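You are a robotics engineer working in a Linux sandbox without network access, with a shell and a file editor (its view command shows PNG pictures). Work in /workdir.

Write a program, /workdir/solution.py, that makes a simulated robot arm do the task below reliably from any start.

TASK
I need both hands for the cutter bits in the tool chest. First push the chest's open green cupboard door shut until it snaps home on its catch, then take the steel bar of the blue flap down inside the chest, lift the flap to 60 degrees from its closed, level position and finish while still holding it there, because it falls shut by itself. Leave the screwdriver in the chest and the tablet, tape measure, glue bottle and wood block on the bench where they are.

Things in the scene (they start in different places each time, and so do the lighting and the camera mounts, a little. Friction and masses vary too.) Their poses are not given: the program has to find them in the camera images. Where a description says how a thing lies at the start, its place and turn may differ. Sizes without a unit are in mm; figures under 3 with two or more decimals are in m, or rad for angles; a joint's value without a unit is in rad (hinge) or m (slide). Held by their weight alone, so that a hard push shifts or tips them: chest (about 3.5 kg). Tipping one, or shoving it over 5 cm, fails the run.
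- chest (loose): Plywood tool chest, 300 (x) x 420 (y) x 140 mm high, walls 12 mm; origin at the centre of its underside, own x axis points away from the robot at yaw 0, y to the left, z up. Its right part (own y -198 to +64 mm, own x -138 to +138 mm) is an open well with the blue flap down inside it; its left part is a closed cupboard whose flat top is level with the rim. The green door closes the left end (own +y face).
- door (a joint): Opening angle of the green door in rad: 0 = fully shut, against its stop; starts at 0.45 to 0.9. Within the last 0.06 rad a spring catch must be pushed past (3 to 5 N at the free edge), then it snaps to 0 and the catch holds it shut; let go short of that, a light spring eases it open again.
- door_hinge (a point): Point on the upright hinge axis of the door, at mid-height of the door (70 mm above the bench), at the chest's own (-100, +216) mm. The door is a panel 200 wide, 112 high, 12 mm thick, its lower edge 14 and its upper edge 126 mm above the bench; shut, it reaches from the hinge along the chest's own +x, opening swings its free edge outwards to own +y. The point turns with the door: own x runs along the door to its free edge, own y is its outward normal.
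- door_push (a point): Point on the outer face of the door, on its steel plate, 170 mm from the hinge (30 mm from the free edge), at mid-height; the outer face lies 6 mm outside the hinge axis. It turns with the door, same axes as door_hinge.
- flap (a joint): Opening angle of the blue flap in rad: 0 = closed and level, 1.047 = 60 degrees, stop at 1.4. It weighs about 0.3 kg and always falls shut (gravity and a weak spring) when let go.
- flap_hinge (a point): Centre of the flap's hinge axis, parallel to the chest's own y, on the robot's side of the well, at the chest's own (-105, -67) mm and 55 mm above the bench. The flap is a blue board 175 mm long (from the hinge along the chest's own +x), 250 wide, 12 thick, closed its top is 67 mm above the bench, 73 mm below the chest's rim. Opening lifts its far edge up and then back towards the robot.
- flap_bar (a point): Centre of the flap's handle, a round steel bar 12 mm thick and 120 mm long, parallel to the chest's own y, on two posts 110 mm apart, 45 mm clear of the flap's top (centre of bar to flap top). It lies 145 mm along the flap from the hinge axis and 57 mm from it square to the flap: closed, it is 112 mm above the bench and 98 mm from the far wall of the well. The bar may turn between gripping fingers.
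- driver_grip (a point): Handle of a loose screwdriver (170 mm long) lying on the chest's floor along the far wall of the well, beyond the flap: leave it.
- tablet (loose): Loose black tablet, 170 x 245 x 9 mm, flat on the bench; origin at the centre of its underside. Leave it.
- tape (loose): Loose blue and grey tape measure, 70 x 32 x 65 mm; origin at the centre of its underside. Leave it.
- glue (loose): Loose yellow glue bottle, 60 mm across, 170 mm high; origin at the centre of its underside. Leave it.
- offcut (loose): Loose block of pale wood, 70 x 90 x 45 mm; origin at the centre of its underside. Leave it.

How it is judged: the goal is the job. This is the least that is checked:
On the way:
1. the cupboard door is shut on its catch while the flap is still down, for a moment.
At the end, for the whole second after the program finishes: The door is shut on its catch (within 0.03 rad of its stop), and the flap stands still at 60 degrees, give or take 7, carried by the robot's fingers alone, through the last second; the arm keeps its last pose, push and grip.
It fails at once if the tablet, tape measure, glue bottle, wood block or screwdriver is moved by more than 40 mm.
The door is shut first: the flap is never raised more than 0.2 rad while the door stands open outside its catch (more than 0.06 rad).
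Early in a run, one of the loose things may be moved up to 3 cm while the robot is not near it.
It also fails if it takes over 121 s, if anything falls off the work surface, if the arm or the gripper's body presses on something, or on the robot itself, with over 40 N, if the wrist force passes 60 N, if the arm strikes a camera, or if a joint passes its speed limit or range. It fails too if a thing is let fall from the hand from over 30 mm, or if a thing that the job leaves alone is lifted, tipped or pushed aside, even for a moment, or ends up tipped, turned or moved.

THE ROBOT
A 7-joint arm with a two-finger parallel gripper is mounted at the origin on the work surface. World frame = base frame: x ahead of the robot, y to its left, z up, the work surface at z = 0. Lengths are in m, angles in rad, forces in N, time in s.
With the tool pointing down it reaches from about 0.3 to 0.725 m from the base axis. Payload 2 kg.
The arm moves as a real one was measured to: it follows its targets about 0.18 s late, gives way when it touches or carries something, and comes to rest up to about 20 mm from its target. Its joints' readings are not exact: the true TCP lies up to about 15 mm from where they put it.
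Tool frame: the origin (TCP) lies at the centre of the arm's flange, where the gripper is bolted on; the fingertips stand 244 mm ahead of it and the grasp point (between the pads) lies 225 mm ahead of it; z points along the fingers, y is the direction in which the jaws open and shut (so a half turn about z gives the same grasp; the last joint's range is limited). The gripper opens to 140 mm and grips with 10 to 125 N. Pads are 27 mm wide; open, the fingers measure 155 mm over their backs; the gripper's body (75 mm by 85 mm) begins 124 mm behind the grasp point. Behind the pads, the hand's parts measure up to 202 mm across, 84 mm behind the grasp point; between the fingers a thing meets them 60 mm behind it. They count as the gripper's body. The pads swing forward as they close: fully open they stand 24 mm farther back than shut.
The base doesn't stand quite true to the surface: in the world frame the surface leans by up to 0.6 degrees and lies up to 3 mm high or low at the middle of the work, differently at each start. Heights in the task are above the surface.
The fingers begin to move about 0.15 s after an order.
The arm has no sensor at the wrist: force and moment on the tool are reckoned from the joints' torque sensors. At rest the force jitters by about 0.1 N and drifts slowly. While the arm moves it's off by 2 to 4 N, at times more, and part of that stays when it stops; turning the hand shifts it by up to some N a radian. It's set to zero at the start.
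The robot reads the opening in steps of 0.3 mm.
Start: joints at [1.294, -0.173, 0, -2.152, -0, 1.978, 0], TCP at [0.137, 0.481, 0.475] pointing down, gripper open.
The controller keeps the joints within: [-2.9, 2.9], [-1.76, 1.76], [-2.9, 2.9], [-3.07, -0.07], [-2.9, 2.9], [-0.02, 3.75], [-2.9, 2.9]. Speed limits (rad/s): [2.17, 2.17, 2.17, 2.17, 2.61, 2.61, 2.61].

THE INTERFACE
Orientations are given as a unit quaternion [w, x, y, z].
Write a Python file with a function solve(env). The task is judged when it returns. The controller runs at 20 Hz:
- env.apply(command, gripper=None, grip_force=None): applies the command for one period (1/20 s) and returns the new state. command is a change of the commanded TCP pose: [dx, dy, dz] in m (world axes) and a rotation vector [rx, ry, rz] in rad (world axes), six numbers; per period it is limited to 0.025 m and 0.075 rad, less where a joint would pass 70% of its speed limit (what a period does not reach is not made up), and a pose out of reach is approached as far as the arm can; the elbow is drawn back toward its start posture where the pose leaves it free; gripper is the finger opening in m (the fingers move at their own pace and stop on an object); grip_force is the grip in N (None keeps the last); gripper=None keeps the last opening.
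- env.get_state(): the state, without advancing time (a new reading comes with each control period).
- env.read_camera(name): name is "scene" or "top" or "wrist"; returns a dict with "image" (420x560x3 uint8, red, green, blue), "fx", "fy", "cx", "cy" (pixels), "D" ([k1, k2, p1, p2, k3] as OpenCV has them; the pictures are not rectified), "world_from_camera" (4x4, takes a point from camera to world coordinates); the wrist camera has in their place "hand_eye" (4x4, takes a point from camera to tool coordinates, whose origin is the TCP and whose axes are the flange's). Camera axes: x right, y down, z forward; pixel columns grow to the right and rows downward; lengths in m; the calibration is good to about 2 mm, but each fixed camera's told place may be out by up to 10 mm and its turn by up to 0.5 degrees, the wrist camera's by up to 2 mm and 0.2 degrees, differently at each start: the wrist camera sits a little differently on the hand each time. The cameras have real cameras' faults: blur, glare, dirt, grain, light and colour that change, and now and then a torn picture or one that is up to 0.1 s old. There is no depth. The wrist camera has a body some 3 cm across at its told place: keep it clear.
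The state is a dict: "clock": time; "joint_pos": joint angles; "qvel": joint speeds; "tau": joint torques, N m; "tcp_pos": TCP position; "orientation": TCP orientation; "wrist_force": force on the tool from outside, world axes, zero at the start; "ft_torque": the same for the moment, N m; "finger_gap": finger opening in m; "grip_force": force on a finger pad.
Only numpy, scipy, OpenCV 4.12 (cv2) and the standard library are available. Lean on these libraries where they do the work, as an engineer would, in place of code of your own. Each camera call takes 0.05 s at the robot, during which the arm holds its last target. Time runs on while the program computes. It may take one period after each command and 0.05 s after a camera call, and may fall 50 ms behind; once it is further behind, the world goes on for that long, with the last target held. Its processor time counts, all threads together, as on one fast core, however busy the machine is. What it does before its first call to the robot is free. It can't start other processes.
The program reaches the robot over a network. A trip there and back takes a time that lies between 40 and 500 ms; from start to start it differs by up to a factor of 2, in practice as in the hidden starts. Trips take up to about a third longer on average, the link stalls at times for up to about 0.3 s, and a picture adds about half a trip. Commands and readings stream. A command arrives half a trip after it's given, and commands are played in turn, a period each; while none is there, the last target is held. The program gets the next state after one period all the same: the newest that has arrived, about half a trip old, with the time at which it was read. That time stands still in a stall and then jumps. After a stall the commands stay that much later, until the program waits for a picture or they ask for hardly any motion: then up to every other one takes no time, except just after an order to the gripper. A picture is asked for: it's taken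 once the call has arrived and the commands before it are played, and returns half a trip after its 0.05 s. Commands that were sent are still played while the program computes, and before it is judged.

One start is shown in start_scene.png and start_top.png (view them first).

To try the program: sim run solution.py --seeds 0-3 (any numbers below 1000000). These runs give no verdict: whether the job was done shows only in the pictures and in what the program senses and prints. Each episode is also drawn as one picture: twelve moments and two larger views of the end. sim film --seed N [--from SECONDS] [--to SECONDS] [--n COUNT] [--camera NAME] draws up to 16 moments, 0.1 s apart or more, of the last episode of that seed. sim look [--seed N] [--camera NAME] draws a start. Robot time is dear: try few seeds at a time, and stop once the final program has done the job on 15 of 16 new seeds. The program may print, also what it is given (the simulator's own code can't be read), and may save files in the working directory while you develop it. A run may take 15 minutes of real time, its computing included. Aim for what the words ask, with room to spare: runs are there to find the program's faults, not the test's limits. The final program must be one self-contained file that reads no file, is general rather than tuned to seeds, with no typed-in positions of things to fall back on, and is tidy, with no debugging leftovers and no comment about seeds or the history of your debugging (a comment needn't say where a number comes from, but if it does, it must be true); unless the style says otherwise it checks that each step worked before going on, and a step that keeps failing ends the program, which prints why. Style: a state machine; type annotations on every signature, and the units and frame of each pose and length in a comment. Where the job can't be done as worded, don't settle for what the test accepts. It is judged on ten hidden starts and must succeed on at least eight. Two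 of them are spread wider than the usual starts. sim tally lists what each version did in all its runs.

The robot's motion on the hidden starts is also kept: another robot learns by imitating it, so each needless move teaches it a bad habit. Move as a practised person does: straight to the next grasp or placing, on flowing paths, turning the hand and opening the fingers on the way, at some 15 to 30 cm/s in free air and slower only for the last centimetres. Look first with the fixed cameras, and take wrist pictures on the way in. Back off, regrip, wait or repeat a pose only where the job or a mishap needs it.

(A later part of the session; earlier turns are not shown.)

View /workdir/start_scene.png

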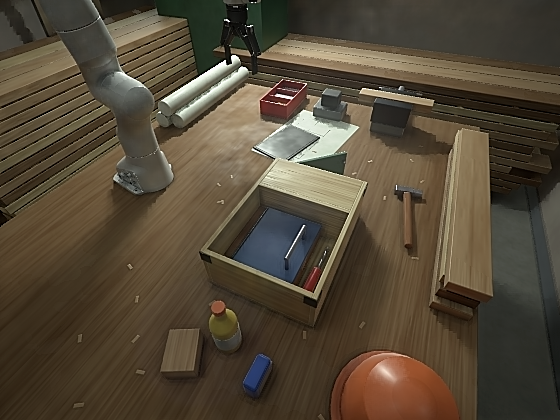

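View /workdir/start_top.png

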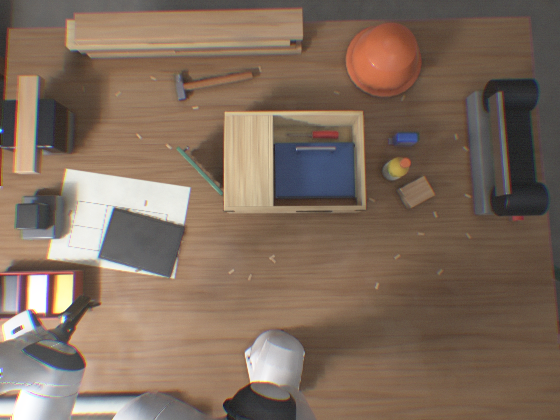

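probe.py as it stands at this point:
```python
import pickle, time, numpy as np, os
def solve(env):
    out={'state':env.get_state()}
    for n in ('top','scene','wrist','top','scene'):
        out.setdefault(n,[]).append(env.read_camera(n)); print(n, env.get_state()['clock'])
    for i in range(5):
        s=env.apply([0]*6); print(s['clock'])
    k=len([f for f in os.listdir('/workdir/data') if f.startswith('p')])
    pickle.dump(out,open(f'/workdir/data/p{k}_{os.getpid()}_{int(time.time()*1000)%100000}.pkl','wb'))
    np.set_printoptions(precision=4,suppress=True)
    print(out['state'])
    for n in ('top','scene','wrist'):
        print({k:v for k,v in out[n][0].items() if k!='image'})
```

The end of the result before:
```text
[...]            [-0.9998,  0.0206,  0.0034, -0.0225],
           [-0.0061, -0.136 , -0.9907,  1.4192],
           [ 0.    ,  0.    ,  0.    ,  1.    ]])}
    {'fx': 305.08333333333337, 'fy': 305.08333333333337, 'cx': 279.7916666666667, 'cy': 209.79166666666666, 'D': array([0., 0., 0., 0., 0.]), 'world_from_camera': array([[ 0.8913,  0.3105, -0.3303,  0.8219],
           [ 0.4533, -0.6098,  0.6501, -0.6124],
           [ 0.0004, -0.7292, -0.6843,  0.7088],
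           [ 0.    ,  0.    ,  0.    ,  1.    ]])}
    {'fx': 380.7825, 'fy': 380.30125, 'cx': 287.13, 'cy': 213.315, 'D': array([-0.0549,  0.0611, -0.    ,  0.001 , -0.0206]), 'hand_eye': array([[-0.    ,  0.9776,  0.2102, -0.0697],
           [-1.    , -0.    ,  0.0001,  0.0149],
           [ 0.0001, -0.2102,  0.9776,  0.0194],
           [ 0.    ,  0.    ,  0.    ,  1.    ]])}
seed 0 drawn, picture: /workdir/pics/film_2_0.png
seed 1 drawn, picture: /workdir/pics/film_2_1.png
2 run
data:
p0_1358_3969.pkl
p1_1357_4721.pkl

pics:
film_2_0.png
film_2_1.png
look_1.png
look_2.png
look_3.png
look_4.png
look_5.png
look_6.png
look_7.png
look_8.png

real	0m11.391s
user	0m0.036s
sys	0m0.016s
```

```bash
cd /workdir; cat > probe.py <<'E'
import pickle, time, numpy as np, os
def solve(env):
    out={'state':env.get_state()}
    for n in ('top','scene'):
        out.setdefault(n,[]).append(env.read_camera(n))
    print(env.get_state()['clock'])
    f=f'/workdir/data/p_{int(time.time()*1000)%10000000}_{os.getpid()}.pkl'
    pickle.dump(out,open(f,'wb')); print(f)
E
sim run probe.py --seeds 2-15 | grep -v -e peaks -e drawn -e printed; python3 -c "
import cv2,numpy as np,pickle,glob
fs=sorted(glob.glob('data/p*.pkl'))
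D=[pickle.load(open(f,'rb')) for f in fs]
for c in ('top','scene'):
  ims=[d[c][0]['image'][:,:,::-1] for d in D]
  cv2.imwrite(f'm_{c}.png',np.vstack([np.hstack(ims[i:i+4]) for i in range(0,16,4)]))
"
```

View /workdir/m_top.png

View /workdir/m_scene.png

```text
seed 2: ran (2.53 s)
    1.05
    /workdir/data/p_7121626_3139.pkl
seed 3: ran (2.22 s)
    0.7667
    /workdir/data/p_7121542_3140.pkl
seed 4: ran (2.39 s)
    0.9417
    /workdir/data/p_7121343_3142.pkl
seed 5: ran (2.39 s)
    0.95
    /workdir/data/p_7120770_3141.pkl
seed 6: ran (2.88 s)
    1.3667
    /workdir/data/p_7128309_3597.pkl
seed 7: ran (2.78 s)
    1.2667
    /workdir/data/p_7128991_3600.pkl
seed 8: ran (2.26 s)
    0.8417
    /workdir/data/p_7129208_3603.pkl
seed 9: ran (2.37 s)
    0.925
    /workdir/data/p_7130035_3606.pkl
seed 10: ran (2.28 s)
    0.8167
    /workdir/data/p_7134572_4055.pkl
seed 11: ran (2.3 s)
    0.8
    /workdir/data/p_7137009_4058.pkl
seed 12: ran (2.83 s)
    1.2833
    /workdir/data/p_7136503_4061.pkl
seed 13: ran (2.28 s)
    0.8333
    /workdir/data/p_7138063_4064.pkl
seed 14: ran (2.36 s)
    0.9167
    /workdir/data/p_7140108_4374.pkl
seed 15: ran (2.31 s)
    0.8833
    /workdir/data/p_7142114_4566.pkl
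14 run
```

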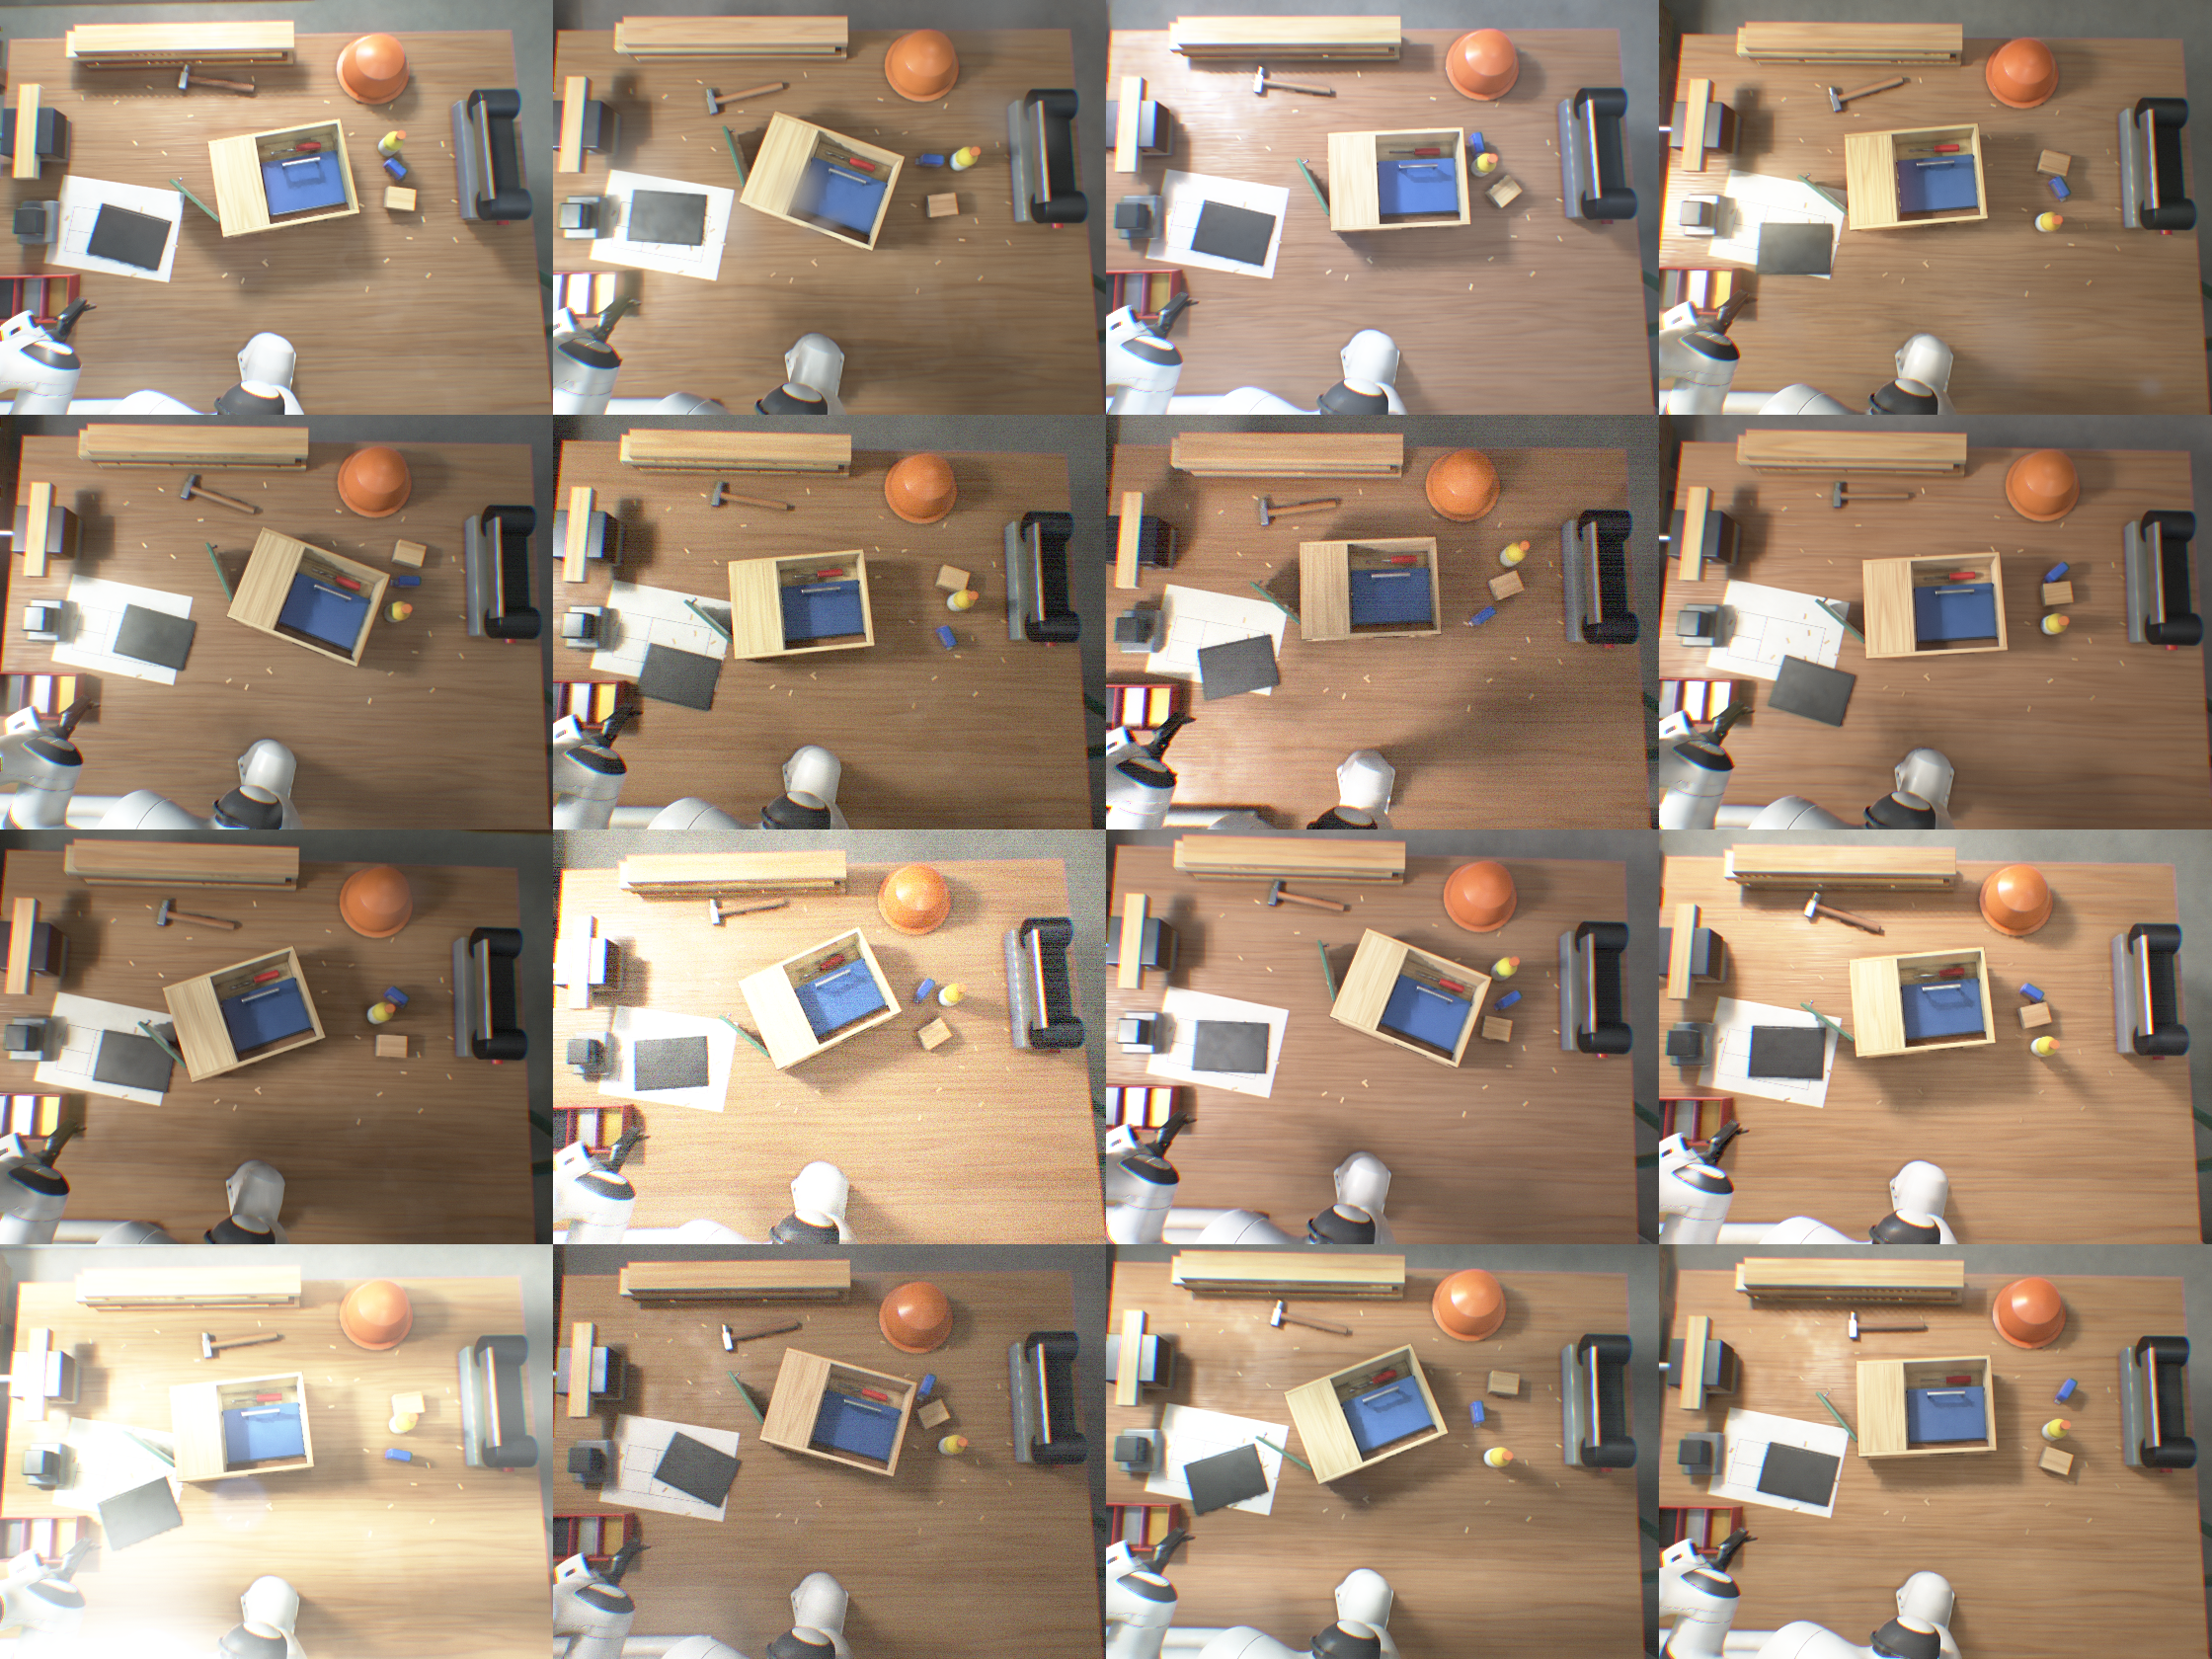

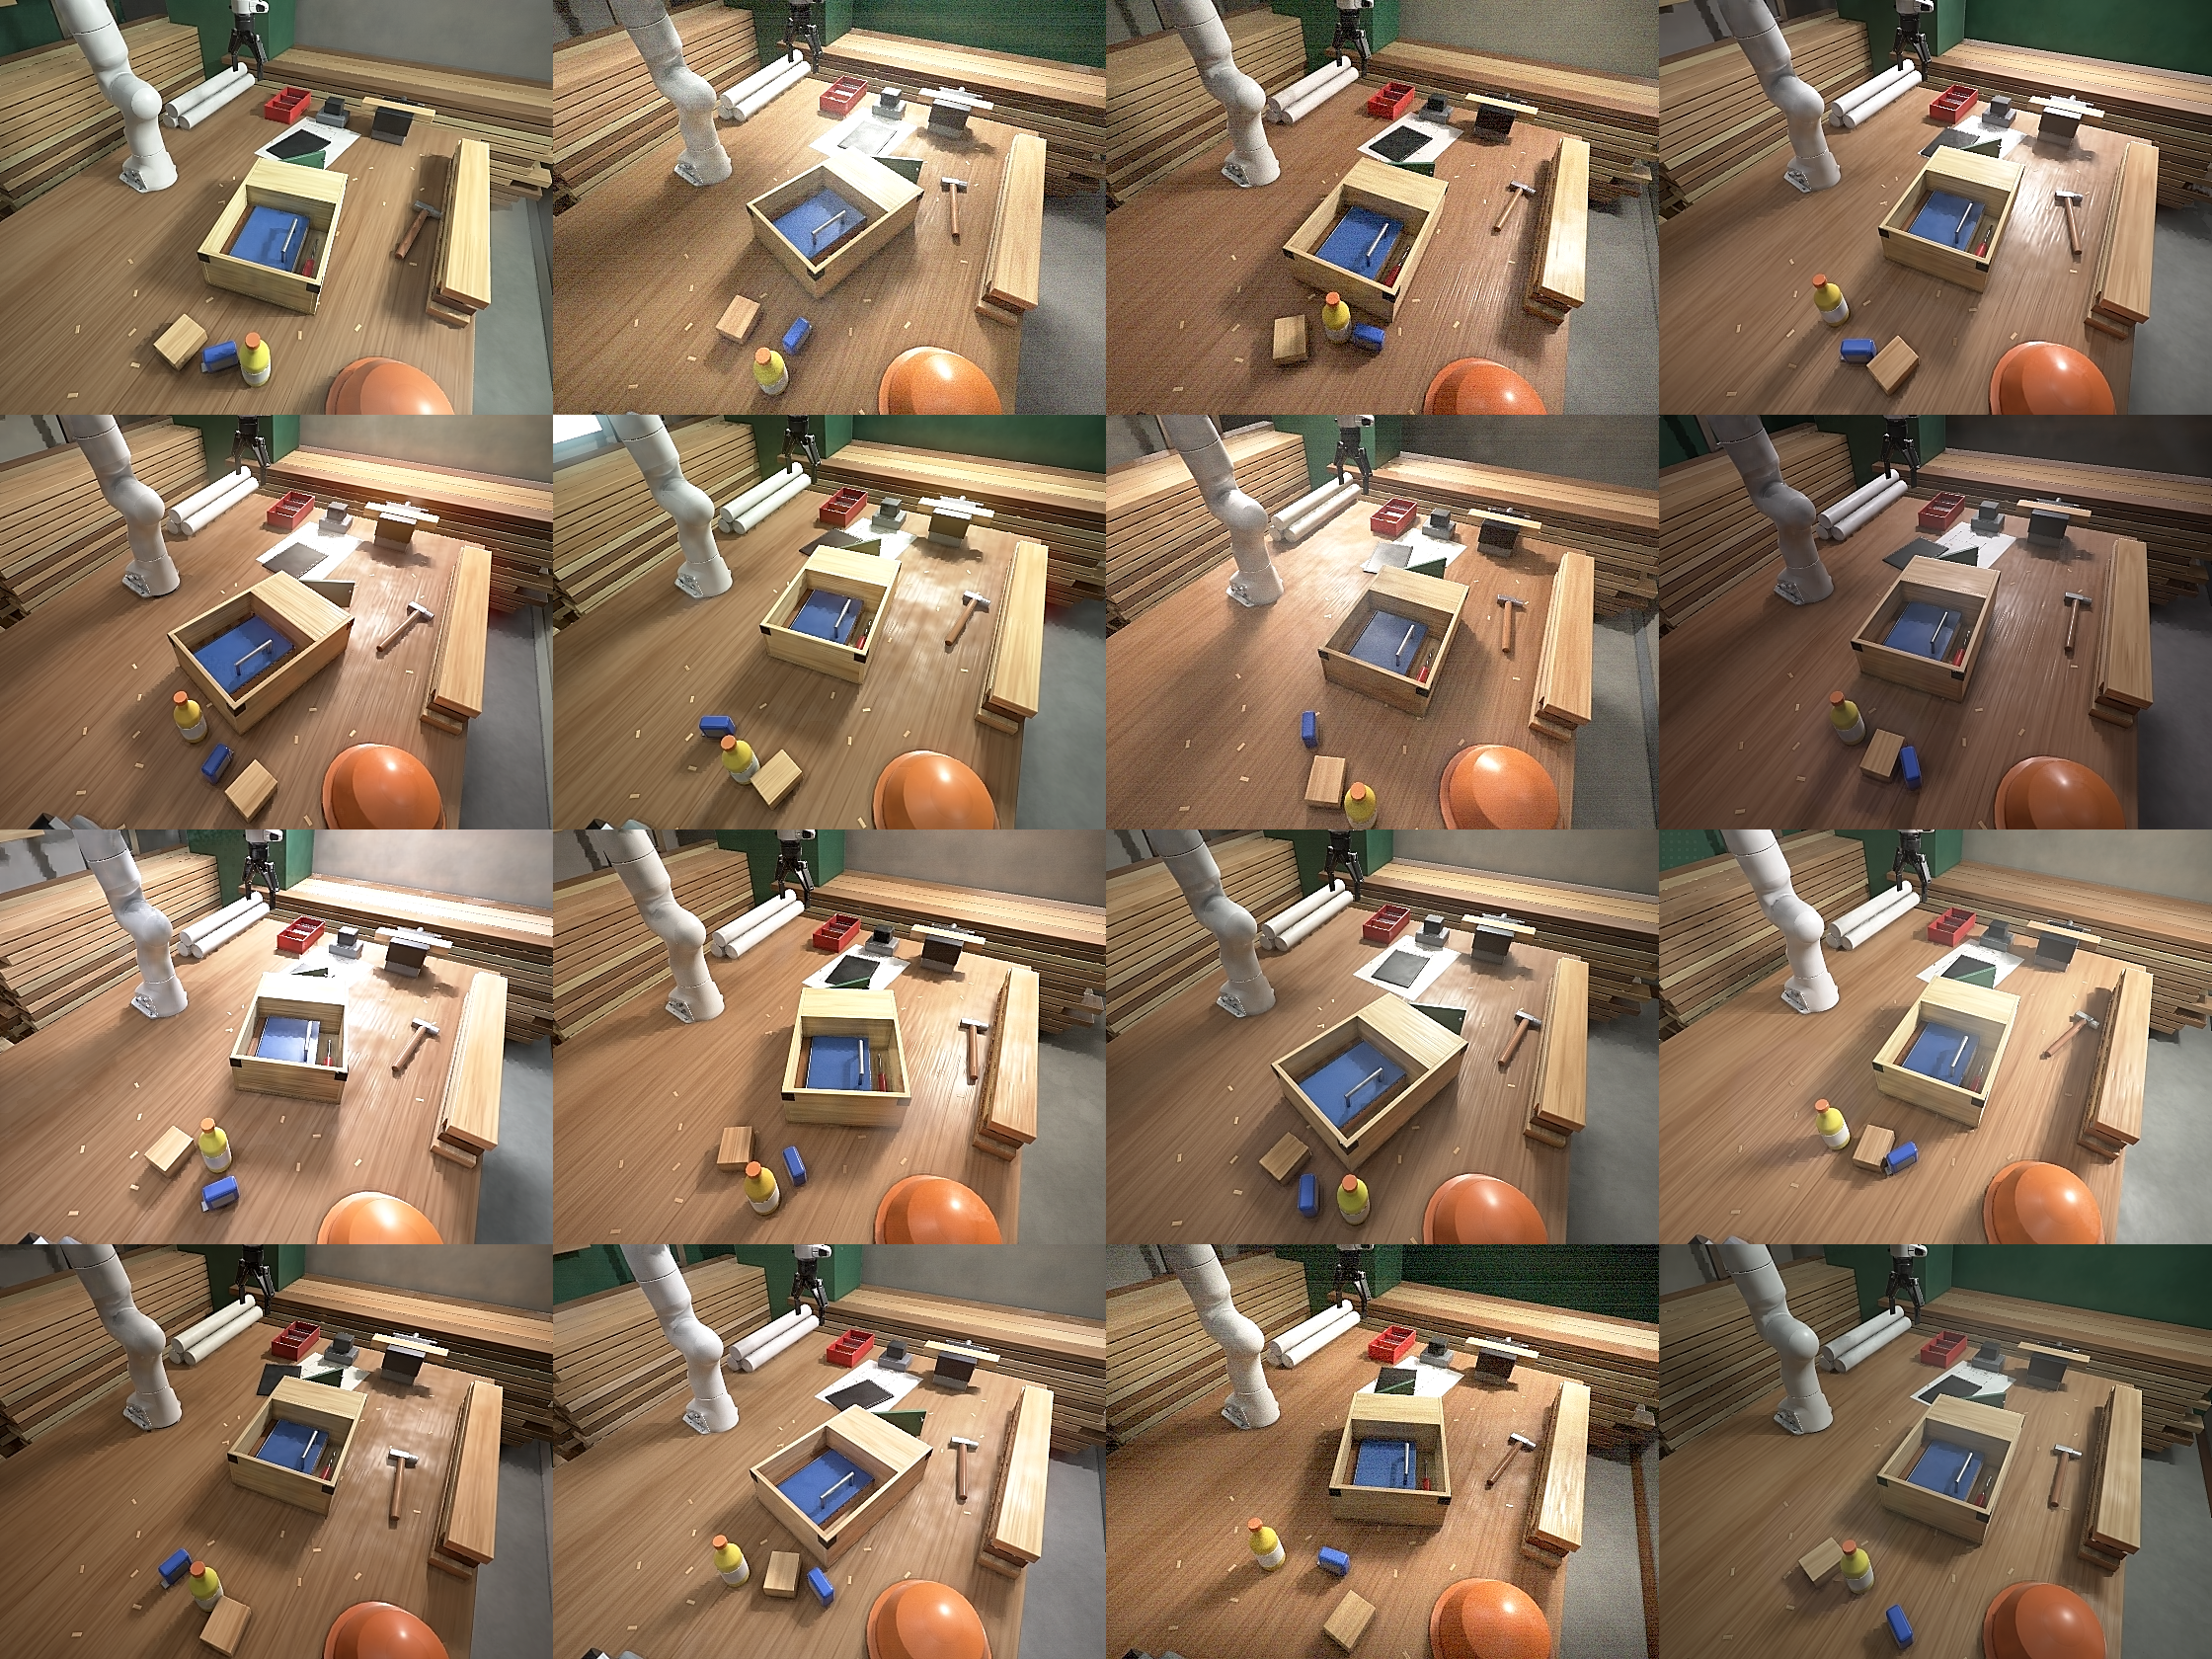

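```bash
cd /workdir; python3 -c "
import cv2,numpy as np,pickle,glob
fs=sorted(glob.glob('data/p*.pkl'))
D=[pickle.load(open(f,'rb')) for f in fs]
z=lambda im,x,y:cv2.resize(im[y:y+170,x:x+250,::-1],None,fx=4,fy=4,interpolation=cv2.INTER_CUBIC)
cv2.imwrite('m.png',np.vstack([np.hstack([z(D[0]['top'][0]['image'],140,100),z(D[12]['top'][0]['image'],100,100)]),np.hstack([z(D[4]['scene'][0]['image'],150,150),z(D[11]['scene'][0]['image'],160,135)])]))
"
```

View /workdir/m.png

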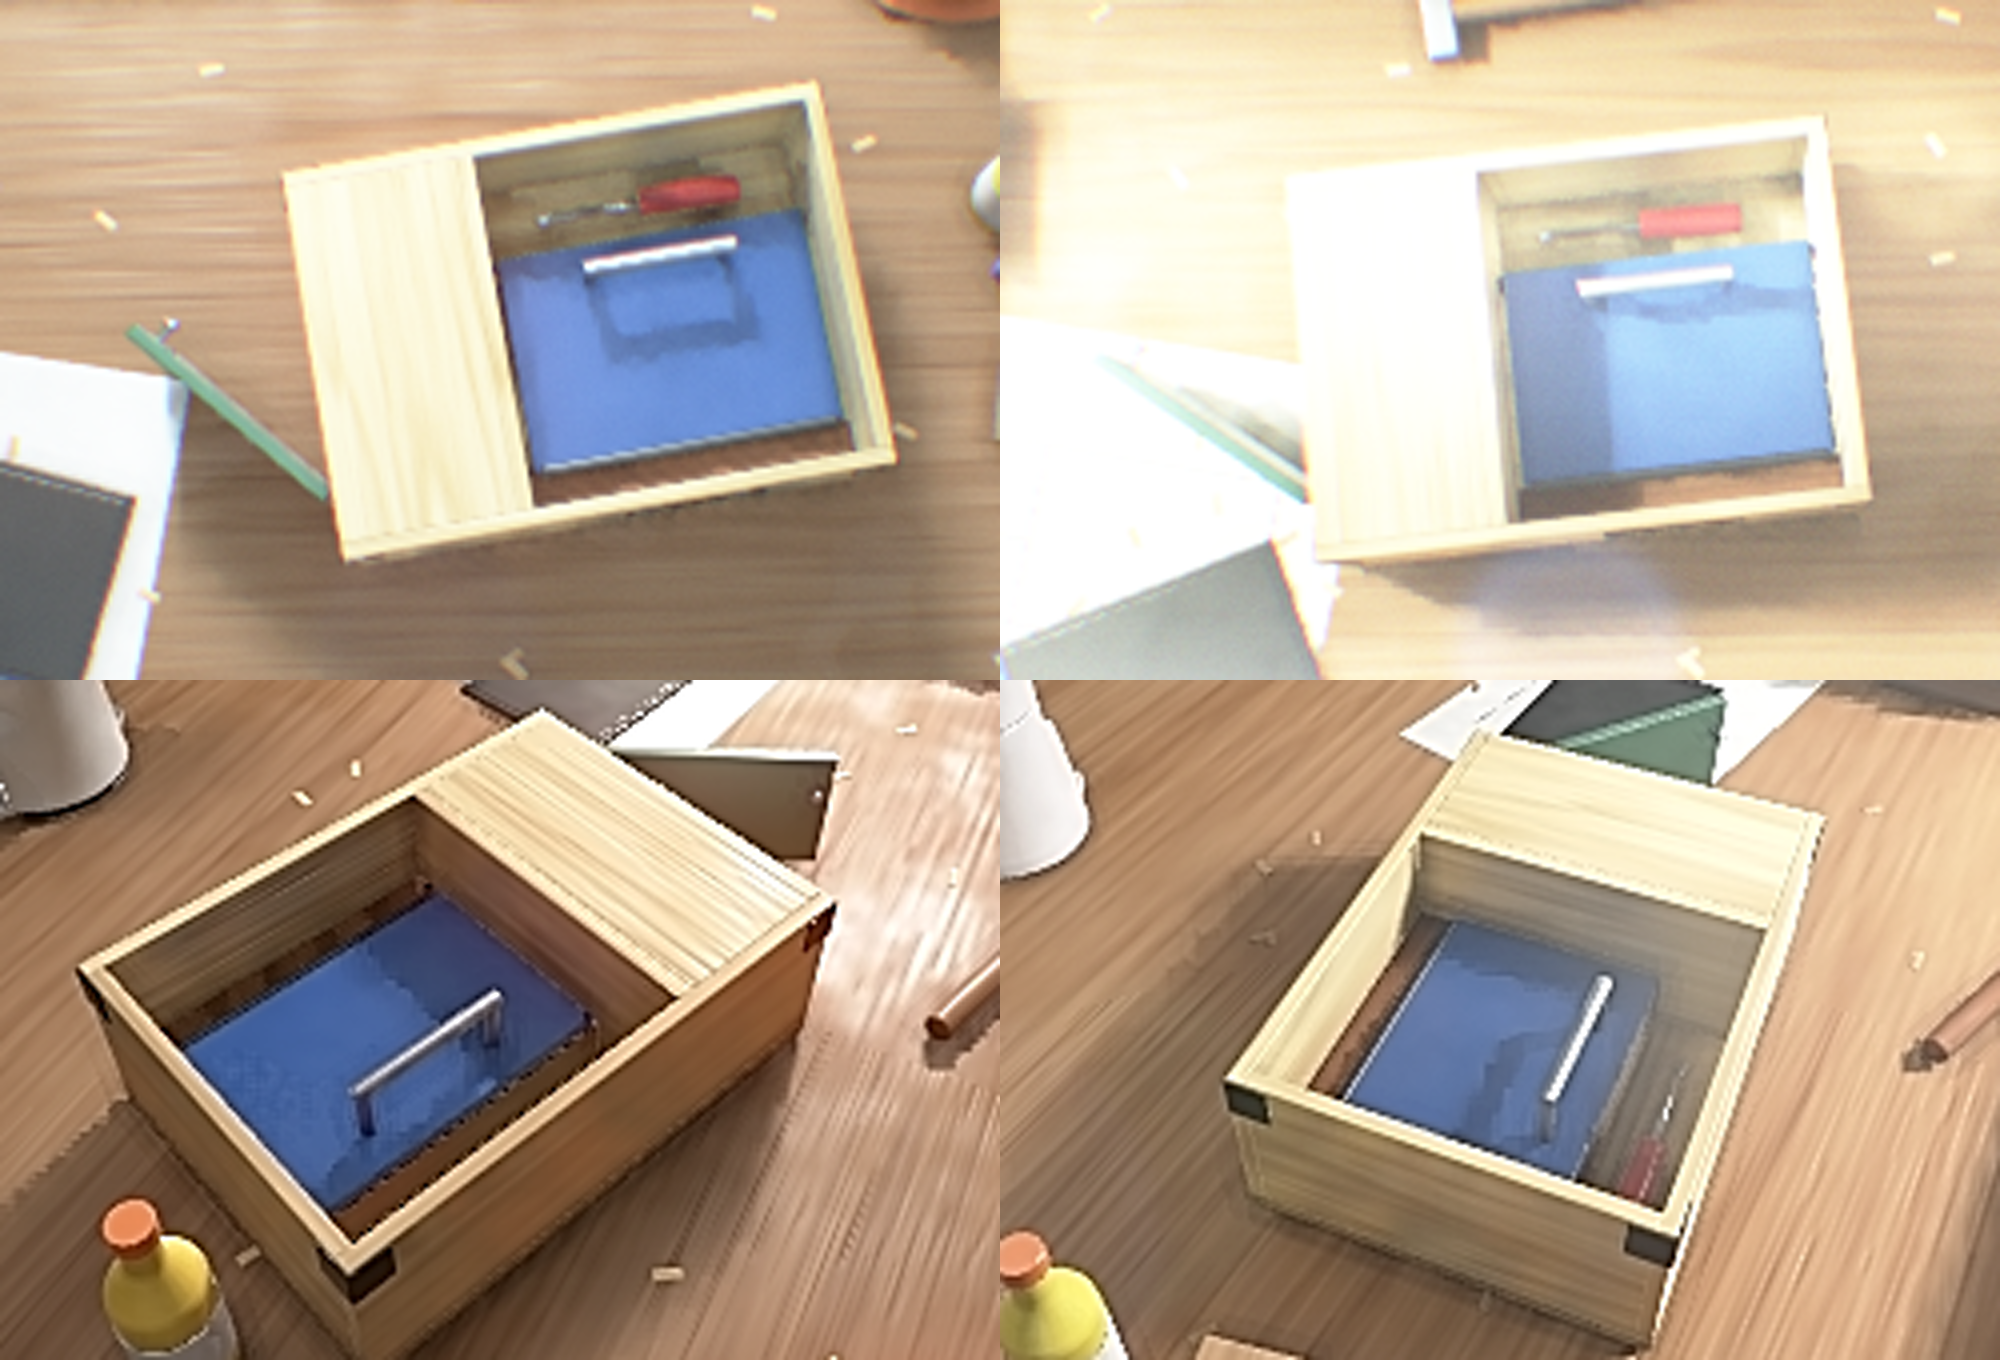

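```bash
cd /workdir; cat > vis.py <<'E'
from __future__ import annotations
from dataclasses import dataclass, replace
import cv2, numpy as np
from scipy.optimize import least_squares
from scipy.spatial.transform import Rotation
cv2.setNumThreads(1)
Array=np.ndarray
RIM=0.140
def yaw_matrix(a):
    c,s=np.cos(a),np.sin(a); return np.array([[c,-s,0],[s,c,0],[0,0,1.]])
class View:
    def __init__(self,shot,T):
        self.image=shot['image'].astype(np.float32)
        self.f=np.array([shot['fx'],shot['fy']]); self.c=np.array([shot['cx'],shot['cy']]); self.D=np.asarray(shot['D'],float)
        self.R=T[:3,:3]; self.eye=T[:3,3]
        self.smooth=cv2.GaussianBlur(self.image,(0,0),0.8)
    def project(self,P):
        q=(P-self.eye)@self.R
        u=q[...,:2]/np.maximum(q[...,2:],0.02)
        r2=np.minimum((u*u).sum(-1,keepdims=True),1.2); k1,k2,_,_,k3=self.D
        return u*(1+r2*(k1+r2*(k2+r2*k3)))*self.f+self.c
    def sample(self,im,px):
        flat=px.reshape(-1,px.shape[-2],2).astype(np.float32)
        o=cv2.remap(im,flat,None,cv2.INTER_LINEAR,borderMode=cv2.BORDER_REPLICATE)
        return o.reshape(px.shape[:-1]+im.shape[2:])
    def on_plane(self,px,z):
        d=self.R@np.append((px-self.c)/self.f,1); return self.eye+d*(z-self.eye[2])/d[2]
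def rect(x0,x1,y0,y1,z):
    c=[(x0,y0,z),(x1,y0,z),(x1,y1,z),(x0,y1,z)]
    return [(c[i],c[(i+1)%4]) for i in range(4)]
def pieces(lines,step=0.035):
    out=[]
    for a,b in np.array(lines,float):
        n=max(1,round(np.linalg.norm(b-a)/step)); t=np.linspace(0.03,0.97,n+1)[:,None]; p=a+t*(b-a)
        out+=list(zip(p[:-1],p[1:]))
    return np.array(out)
RIMS=pieces(rect(-.15,.15,-.21,.21,RIM)+rect(-.138,.138,-.198,.064,RIM))
FLAP=pieces(rect(-.105,.07,-.192,.058,.067)[:3])
def blue_centre(v):
    im=cv2.GaussianBlur(v.image,(0,0),2)
    b=(im[...,2]-im[...,0])/(im.sum(2)+30)
    m=cv2.morphologyEx((b>0.07).astype(np.uint8),cv2.MORPH_OPEN,np.ones((7,7),np.uint8))
    n,lab,st,cen=cv2.connectedComponentsWithStats(m)
    i=1+np.argmax(st[1:,4]); return v.on_plane(cen[i],0.067),st[1:,4]
E
cat > t1.py <<'E'
from vis import *
import pickle,glob
fs=sorted(glob.glob('data/p*.pkl'))
D=[pickle.load(open(f,'rb')) for f in fs]
for d in D:
    s=d['top'][0]; v=View(s,s['world_from_camera']); print(blue_centre(v))
E
python3 t1.py
```

```text
(array([ 0.53652302, -0.1164493 ,  0.067     ]), array([ 162,   40, 3845,  231], dtype=int32))
(array([ 0.50346779, -0.10239074,  0.067     ]), array([ 210, 3418], dtype=int32))
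(array([ 0.52382449, -0.16021914,  0.067     ]), array([  90,  272,  214, 4279,  114], dtype=int32))
(array([ 0.54179795, -0.04972361,  0.067     ]), array([3153,  213], dtype=int32))
(array([ 0.48233561, -0.18031721,  0.067     ]), array([3870,  184,   42,  164], dtype=int32))
(array([ 0.50992504, -0.02466683,  0.067     ]), array([3656,  207], dtype=int32))
(array([ 0.55269081, -0.07987087,  0.067     ]), array([3672,  179,   49], dtype=int32))
(array([ 0.49505675, -0.09011258,  0.067     ]), array([ 222, 3789], dtype=int32))
(array([ 0.53469909, -0.02854306,  0.067     ]), array([3680,  191], dtype=int32))
(array([ 0.60558406, -0.07786716,  0.067     ]), array([3678,  175], dtype=int32))
(array([ 0.52185673, -0.19021585,  0.067     ]), array([3844,  206,   49], dtype=int32))
(array([ 0.55520425, -0.06609833,  0.067     ]), array([3652,  180], dtype=int32))
(array([0.51457108, 0.01210863, 0.067     ]), array([3450,  178], dtype=int32))
(array([ 0.54867991, -0.12117748,  0.067     ]), array([  77,   56,  177, 3683], dtype=int32))
(array([ 0.56759737, -0.05499631,  0.067     ]), array([  70,   70, 4057,  235], dtype=int32))
(array([ 0.57240013, -0.05705804,  0.067     ]), array([ 203, 3663,   32,  108], dtype=int32))
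```

```bash
cd /workdir; cat >> vis.py <<'E'
def place(poses,P):
    poses=np.atleast_2d(poses); c,s=np.cos(poses[:,3:4]),np.sin(poses[:,3:4]); p=P.reshape(-1,3)
    W=np.stack([c*p[:,0]-s*p[:,1]+poses[:,0:1],s*p[:,0]+c*p[:,1]+poses[:,1:2],p[:,2]+poses[:,2:3]],-1)
    return W.reshape((len(poses),)+P.shape)
def steps(v,ends,offs,n=6):
    """ends (...,2,2) px"""
    d=ends[...,1,:]-ends[...,0,:]; nr=d[...,::-1]*[1,-1]/np.linalg.norm(d,axis=-1,keepdims=True)
    t=(np.arange(n)+.5)/n
    g=ends[...,None,None,0,:]+t[:,None]*d[...,None,None,:]+offs[:,None,None]*nr[...,None,None,:]
    g=g.reshape(-1,len(offs)*n,2)
    return v.sample(v.smooth,g).reshape(ends.shape[:-2]+(len(offs),n,3)).mean(-2),nr
def coarse(v):
    c,_=blue_centre(v)
    im=cv2.GaussianBlur(v.image,(0,0),1.5)
    gx=cv2.Sobel(im,cv2.CV_32F,1,0,scale=1/8);gy=cv2.Sobel(im,cv2.CV_32F,0,1,scale=1/8)
    J=np.dstack([(gx*gx-gy*gy).sum(2),2*(gx*gy).sum(2)]); J/=((gx*gx+gy*gy).sum(2)+60)[...,None]
    E=np.concatenate([RIMS,FLAP])
    yaw,dx,dy=[a.ravel() for a in np.meshgrid(np.radians(np.arange(-60,61,3)),np.arange(-.024,.025,.006),np.arange(-.03,.031,.006))]
    ox,oy=dx+.0175,dy+.067
    poses=np.stack([c[0]+np.cos(yaw)*ox-np.sin(yaw)*oy,c[1]+np.sin(yaw)*ox+np.cos(yaw)*oy,0*yaw,yaw],1)
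    px=v.project(place(poses,E)); d=px[:,:,1]-px[:,:,0]
    j=v.sample(J,px.mean(2)); a,b=d[...,0],d[...,1]
    sc=(-(j[...,0]*(a*a-b*b)+j[...,1]*2*a*b)/(a*a+b*b)).mean(1)
    return poses[sc.argmax()],sc.max()
def draw(v,W,k=3,col=(0,0,255),im=None):
    if im is None: im=cv2.resize(v.image[:,:,::-1].astype(np.uint8),None,fx=k,fy=k,interpolation=cv2.INTER_CUBIC)
    for a,b in v.project(W):
        cv2.line(im,tuple(((a+.5)*k*16-8).astype(int)),tuple(((b+.5)*k*16-8).astype(int)),col,1,cv2.LINE_AA,4)
    return im
E
cat > t1.py <<'E'
from vis import *
import pickle,glob,time
fs=sorted(glob.glob('data/p*.pkl'))
D=[pickle.load(open(f,'rb')) for f in fs]
o=[]
for d in D:
    s=d['top'][0]; v=View(s,s['world_from_camera']); t=time.process_time();p,sc=coarse(v);print(p.round(3),np.degrees(p[3]).round(),sc,time.process_time()-t)
    o.append(draw(v,place(p,np.concatenate([RIMS,FLAP]))[0],2)[160:560,260:820])
cv2.imwrite('m.png',np.vstack([np.hstack(o[i:i+4]) for i in range(0,16,4)]))
E
python3 t1.py
```

View /workdir/m.png

```text
[ 0.549 -0.047  0.     0.157] 9.0 0.8961619574576842 0.44177992200000005
[ 0.552 -0.024 -0.    -0.367] -21.0 0.8163539703965272 0.14621754300000012
[ 0.538 -0.092  0.     0.052] 3.0 0.8861415403148803 0.15098166300000004
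[0.557 0.031 0.    0.105] 6.0 0.8663334353470443 0.15617628900000002
[ 0.528 -0.126 -0.    -0.367] -21.0 0.8069210698860686 0.144576877
[0.526 0.044 0.    0.105] 6.0 0.8797257532927919 0.1537516499999998
[ 0.573 -0.012  0.     0.052] 3.0 0.8026658633360473 0.159626818
[ 0.511 -0.021  0.     0.105] 6.0 0.8739529035021772 0.152633845
[0.53  0.048 0.    0.367] 21.0 0.8111106859206679 0.15214489500000017
[ 0.6   -0.007  0.     0.419] 24.0 0.8421846050604348 0.1621845890000002
[ 0.568 -0.136 -0.    -0.367] -21.0 0.8734819463603519 0.14874239499999975
[0.571 0.009 0.    0.105] 6.0 0.8752580328122829 0.148128963
[0.531 0.081 0.    0.105] 6.0 0.7499180053741991 0.16019392399999965
[ 0.59  -0.057 -0.    -0.262] -15.0 0.8473085217597791 0.14303696999999982
[0.562 0.016 0.    0.419] 24.0 0.8586705279580853 0.145169922
[0.592 0.017 0.    0.052] 3.0 0.8737996726063456 0.15734755700000003
```

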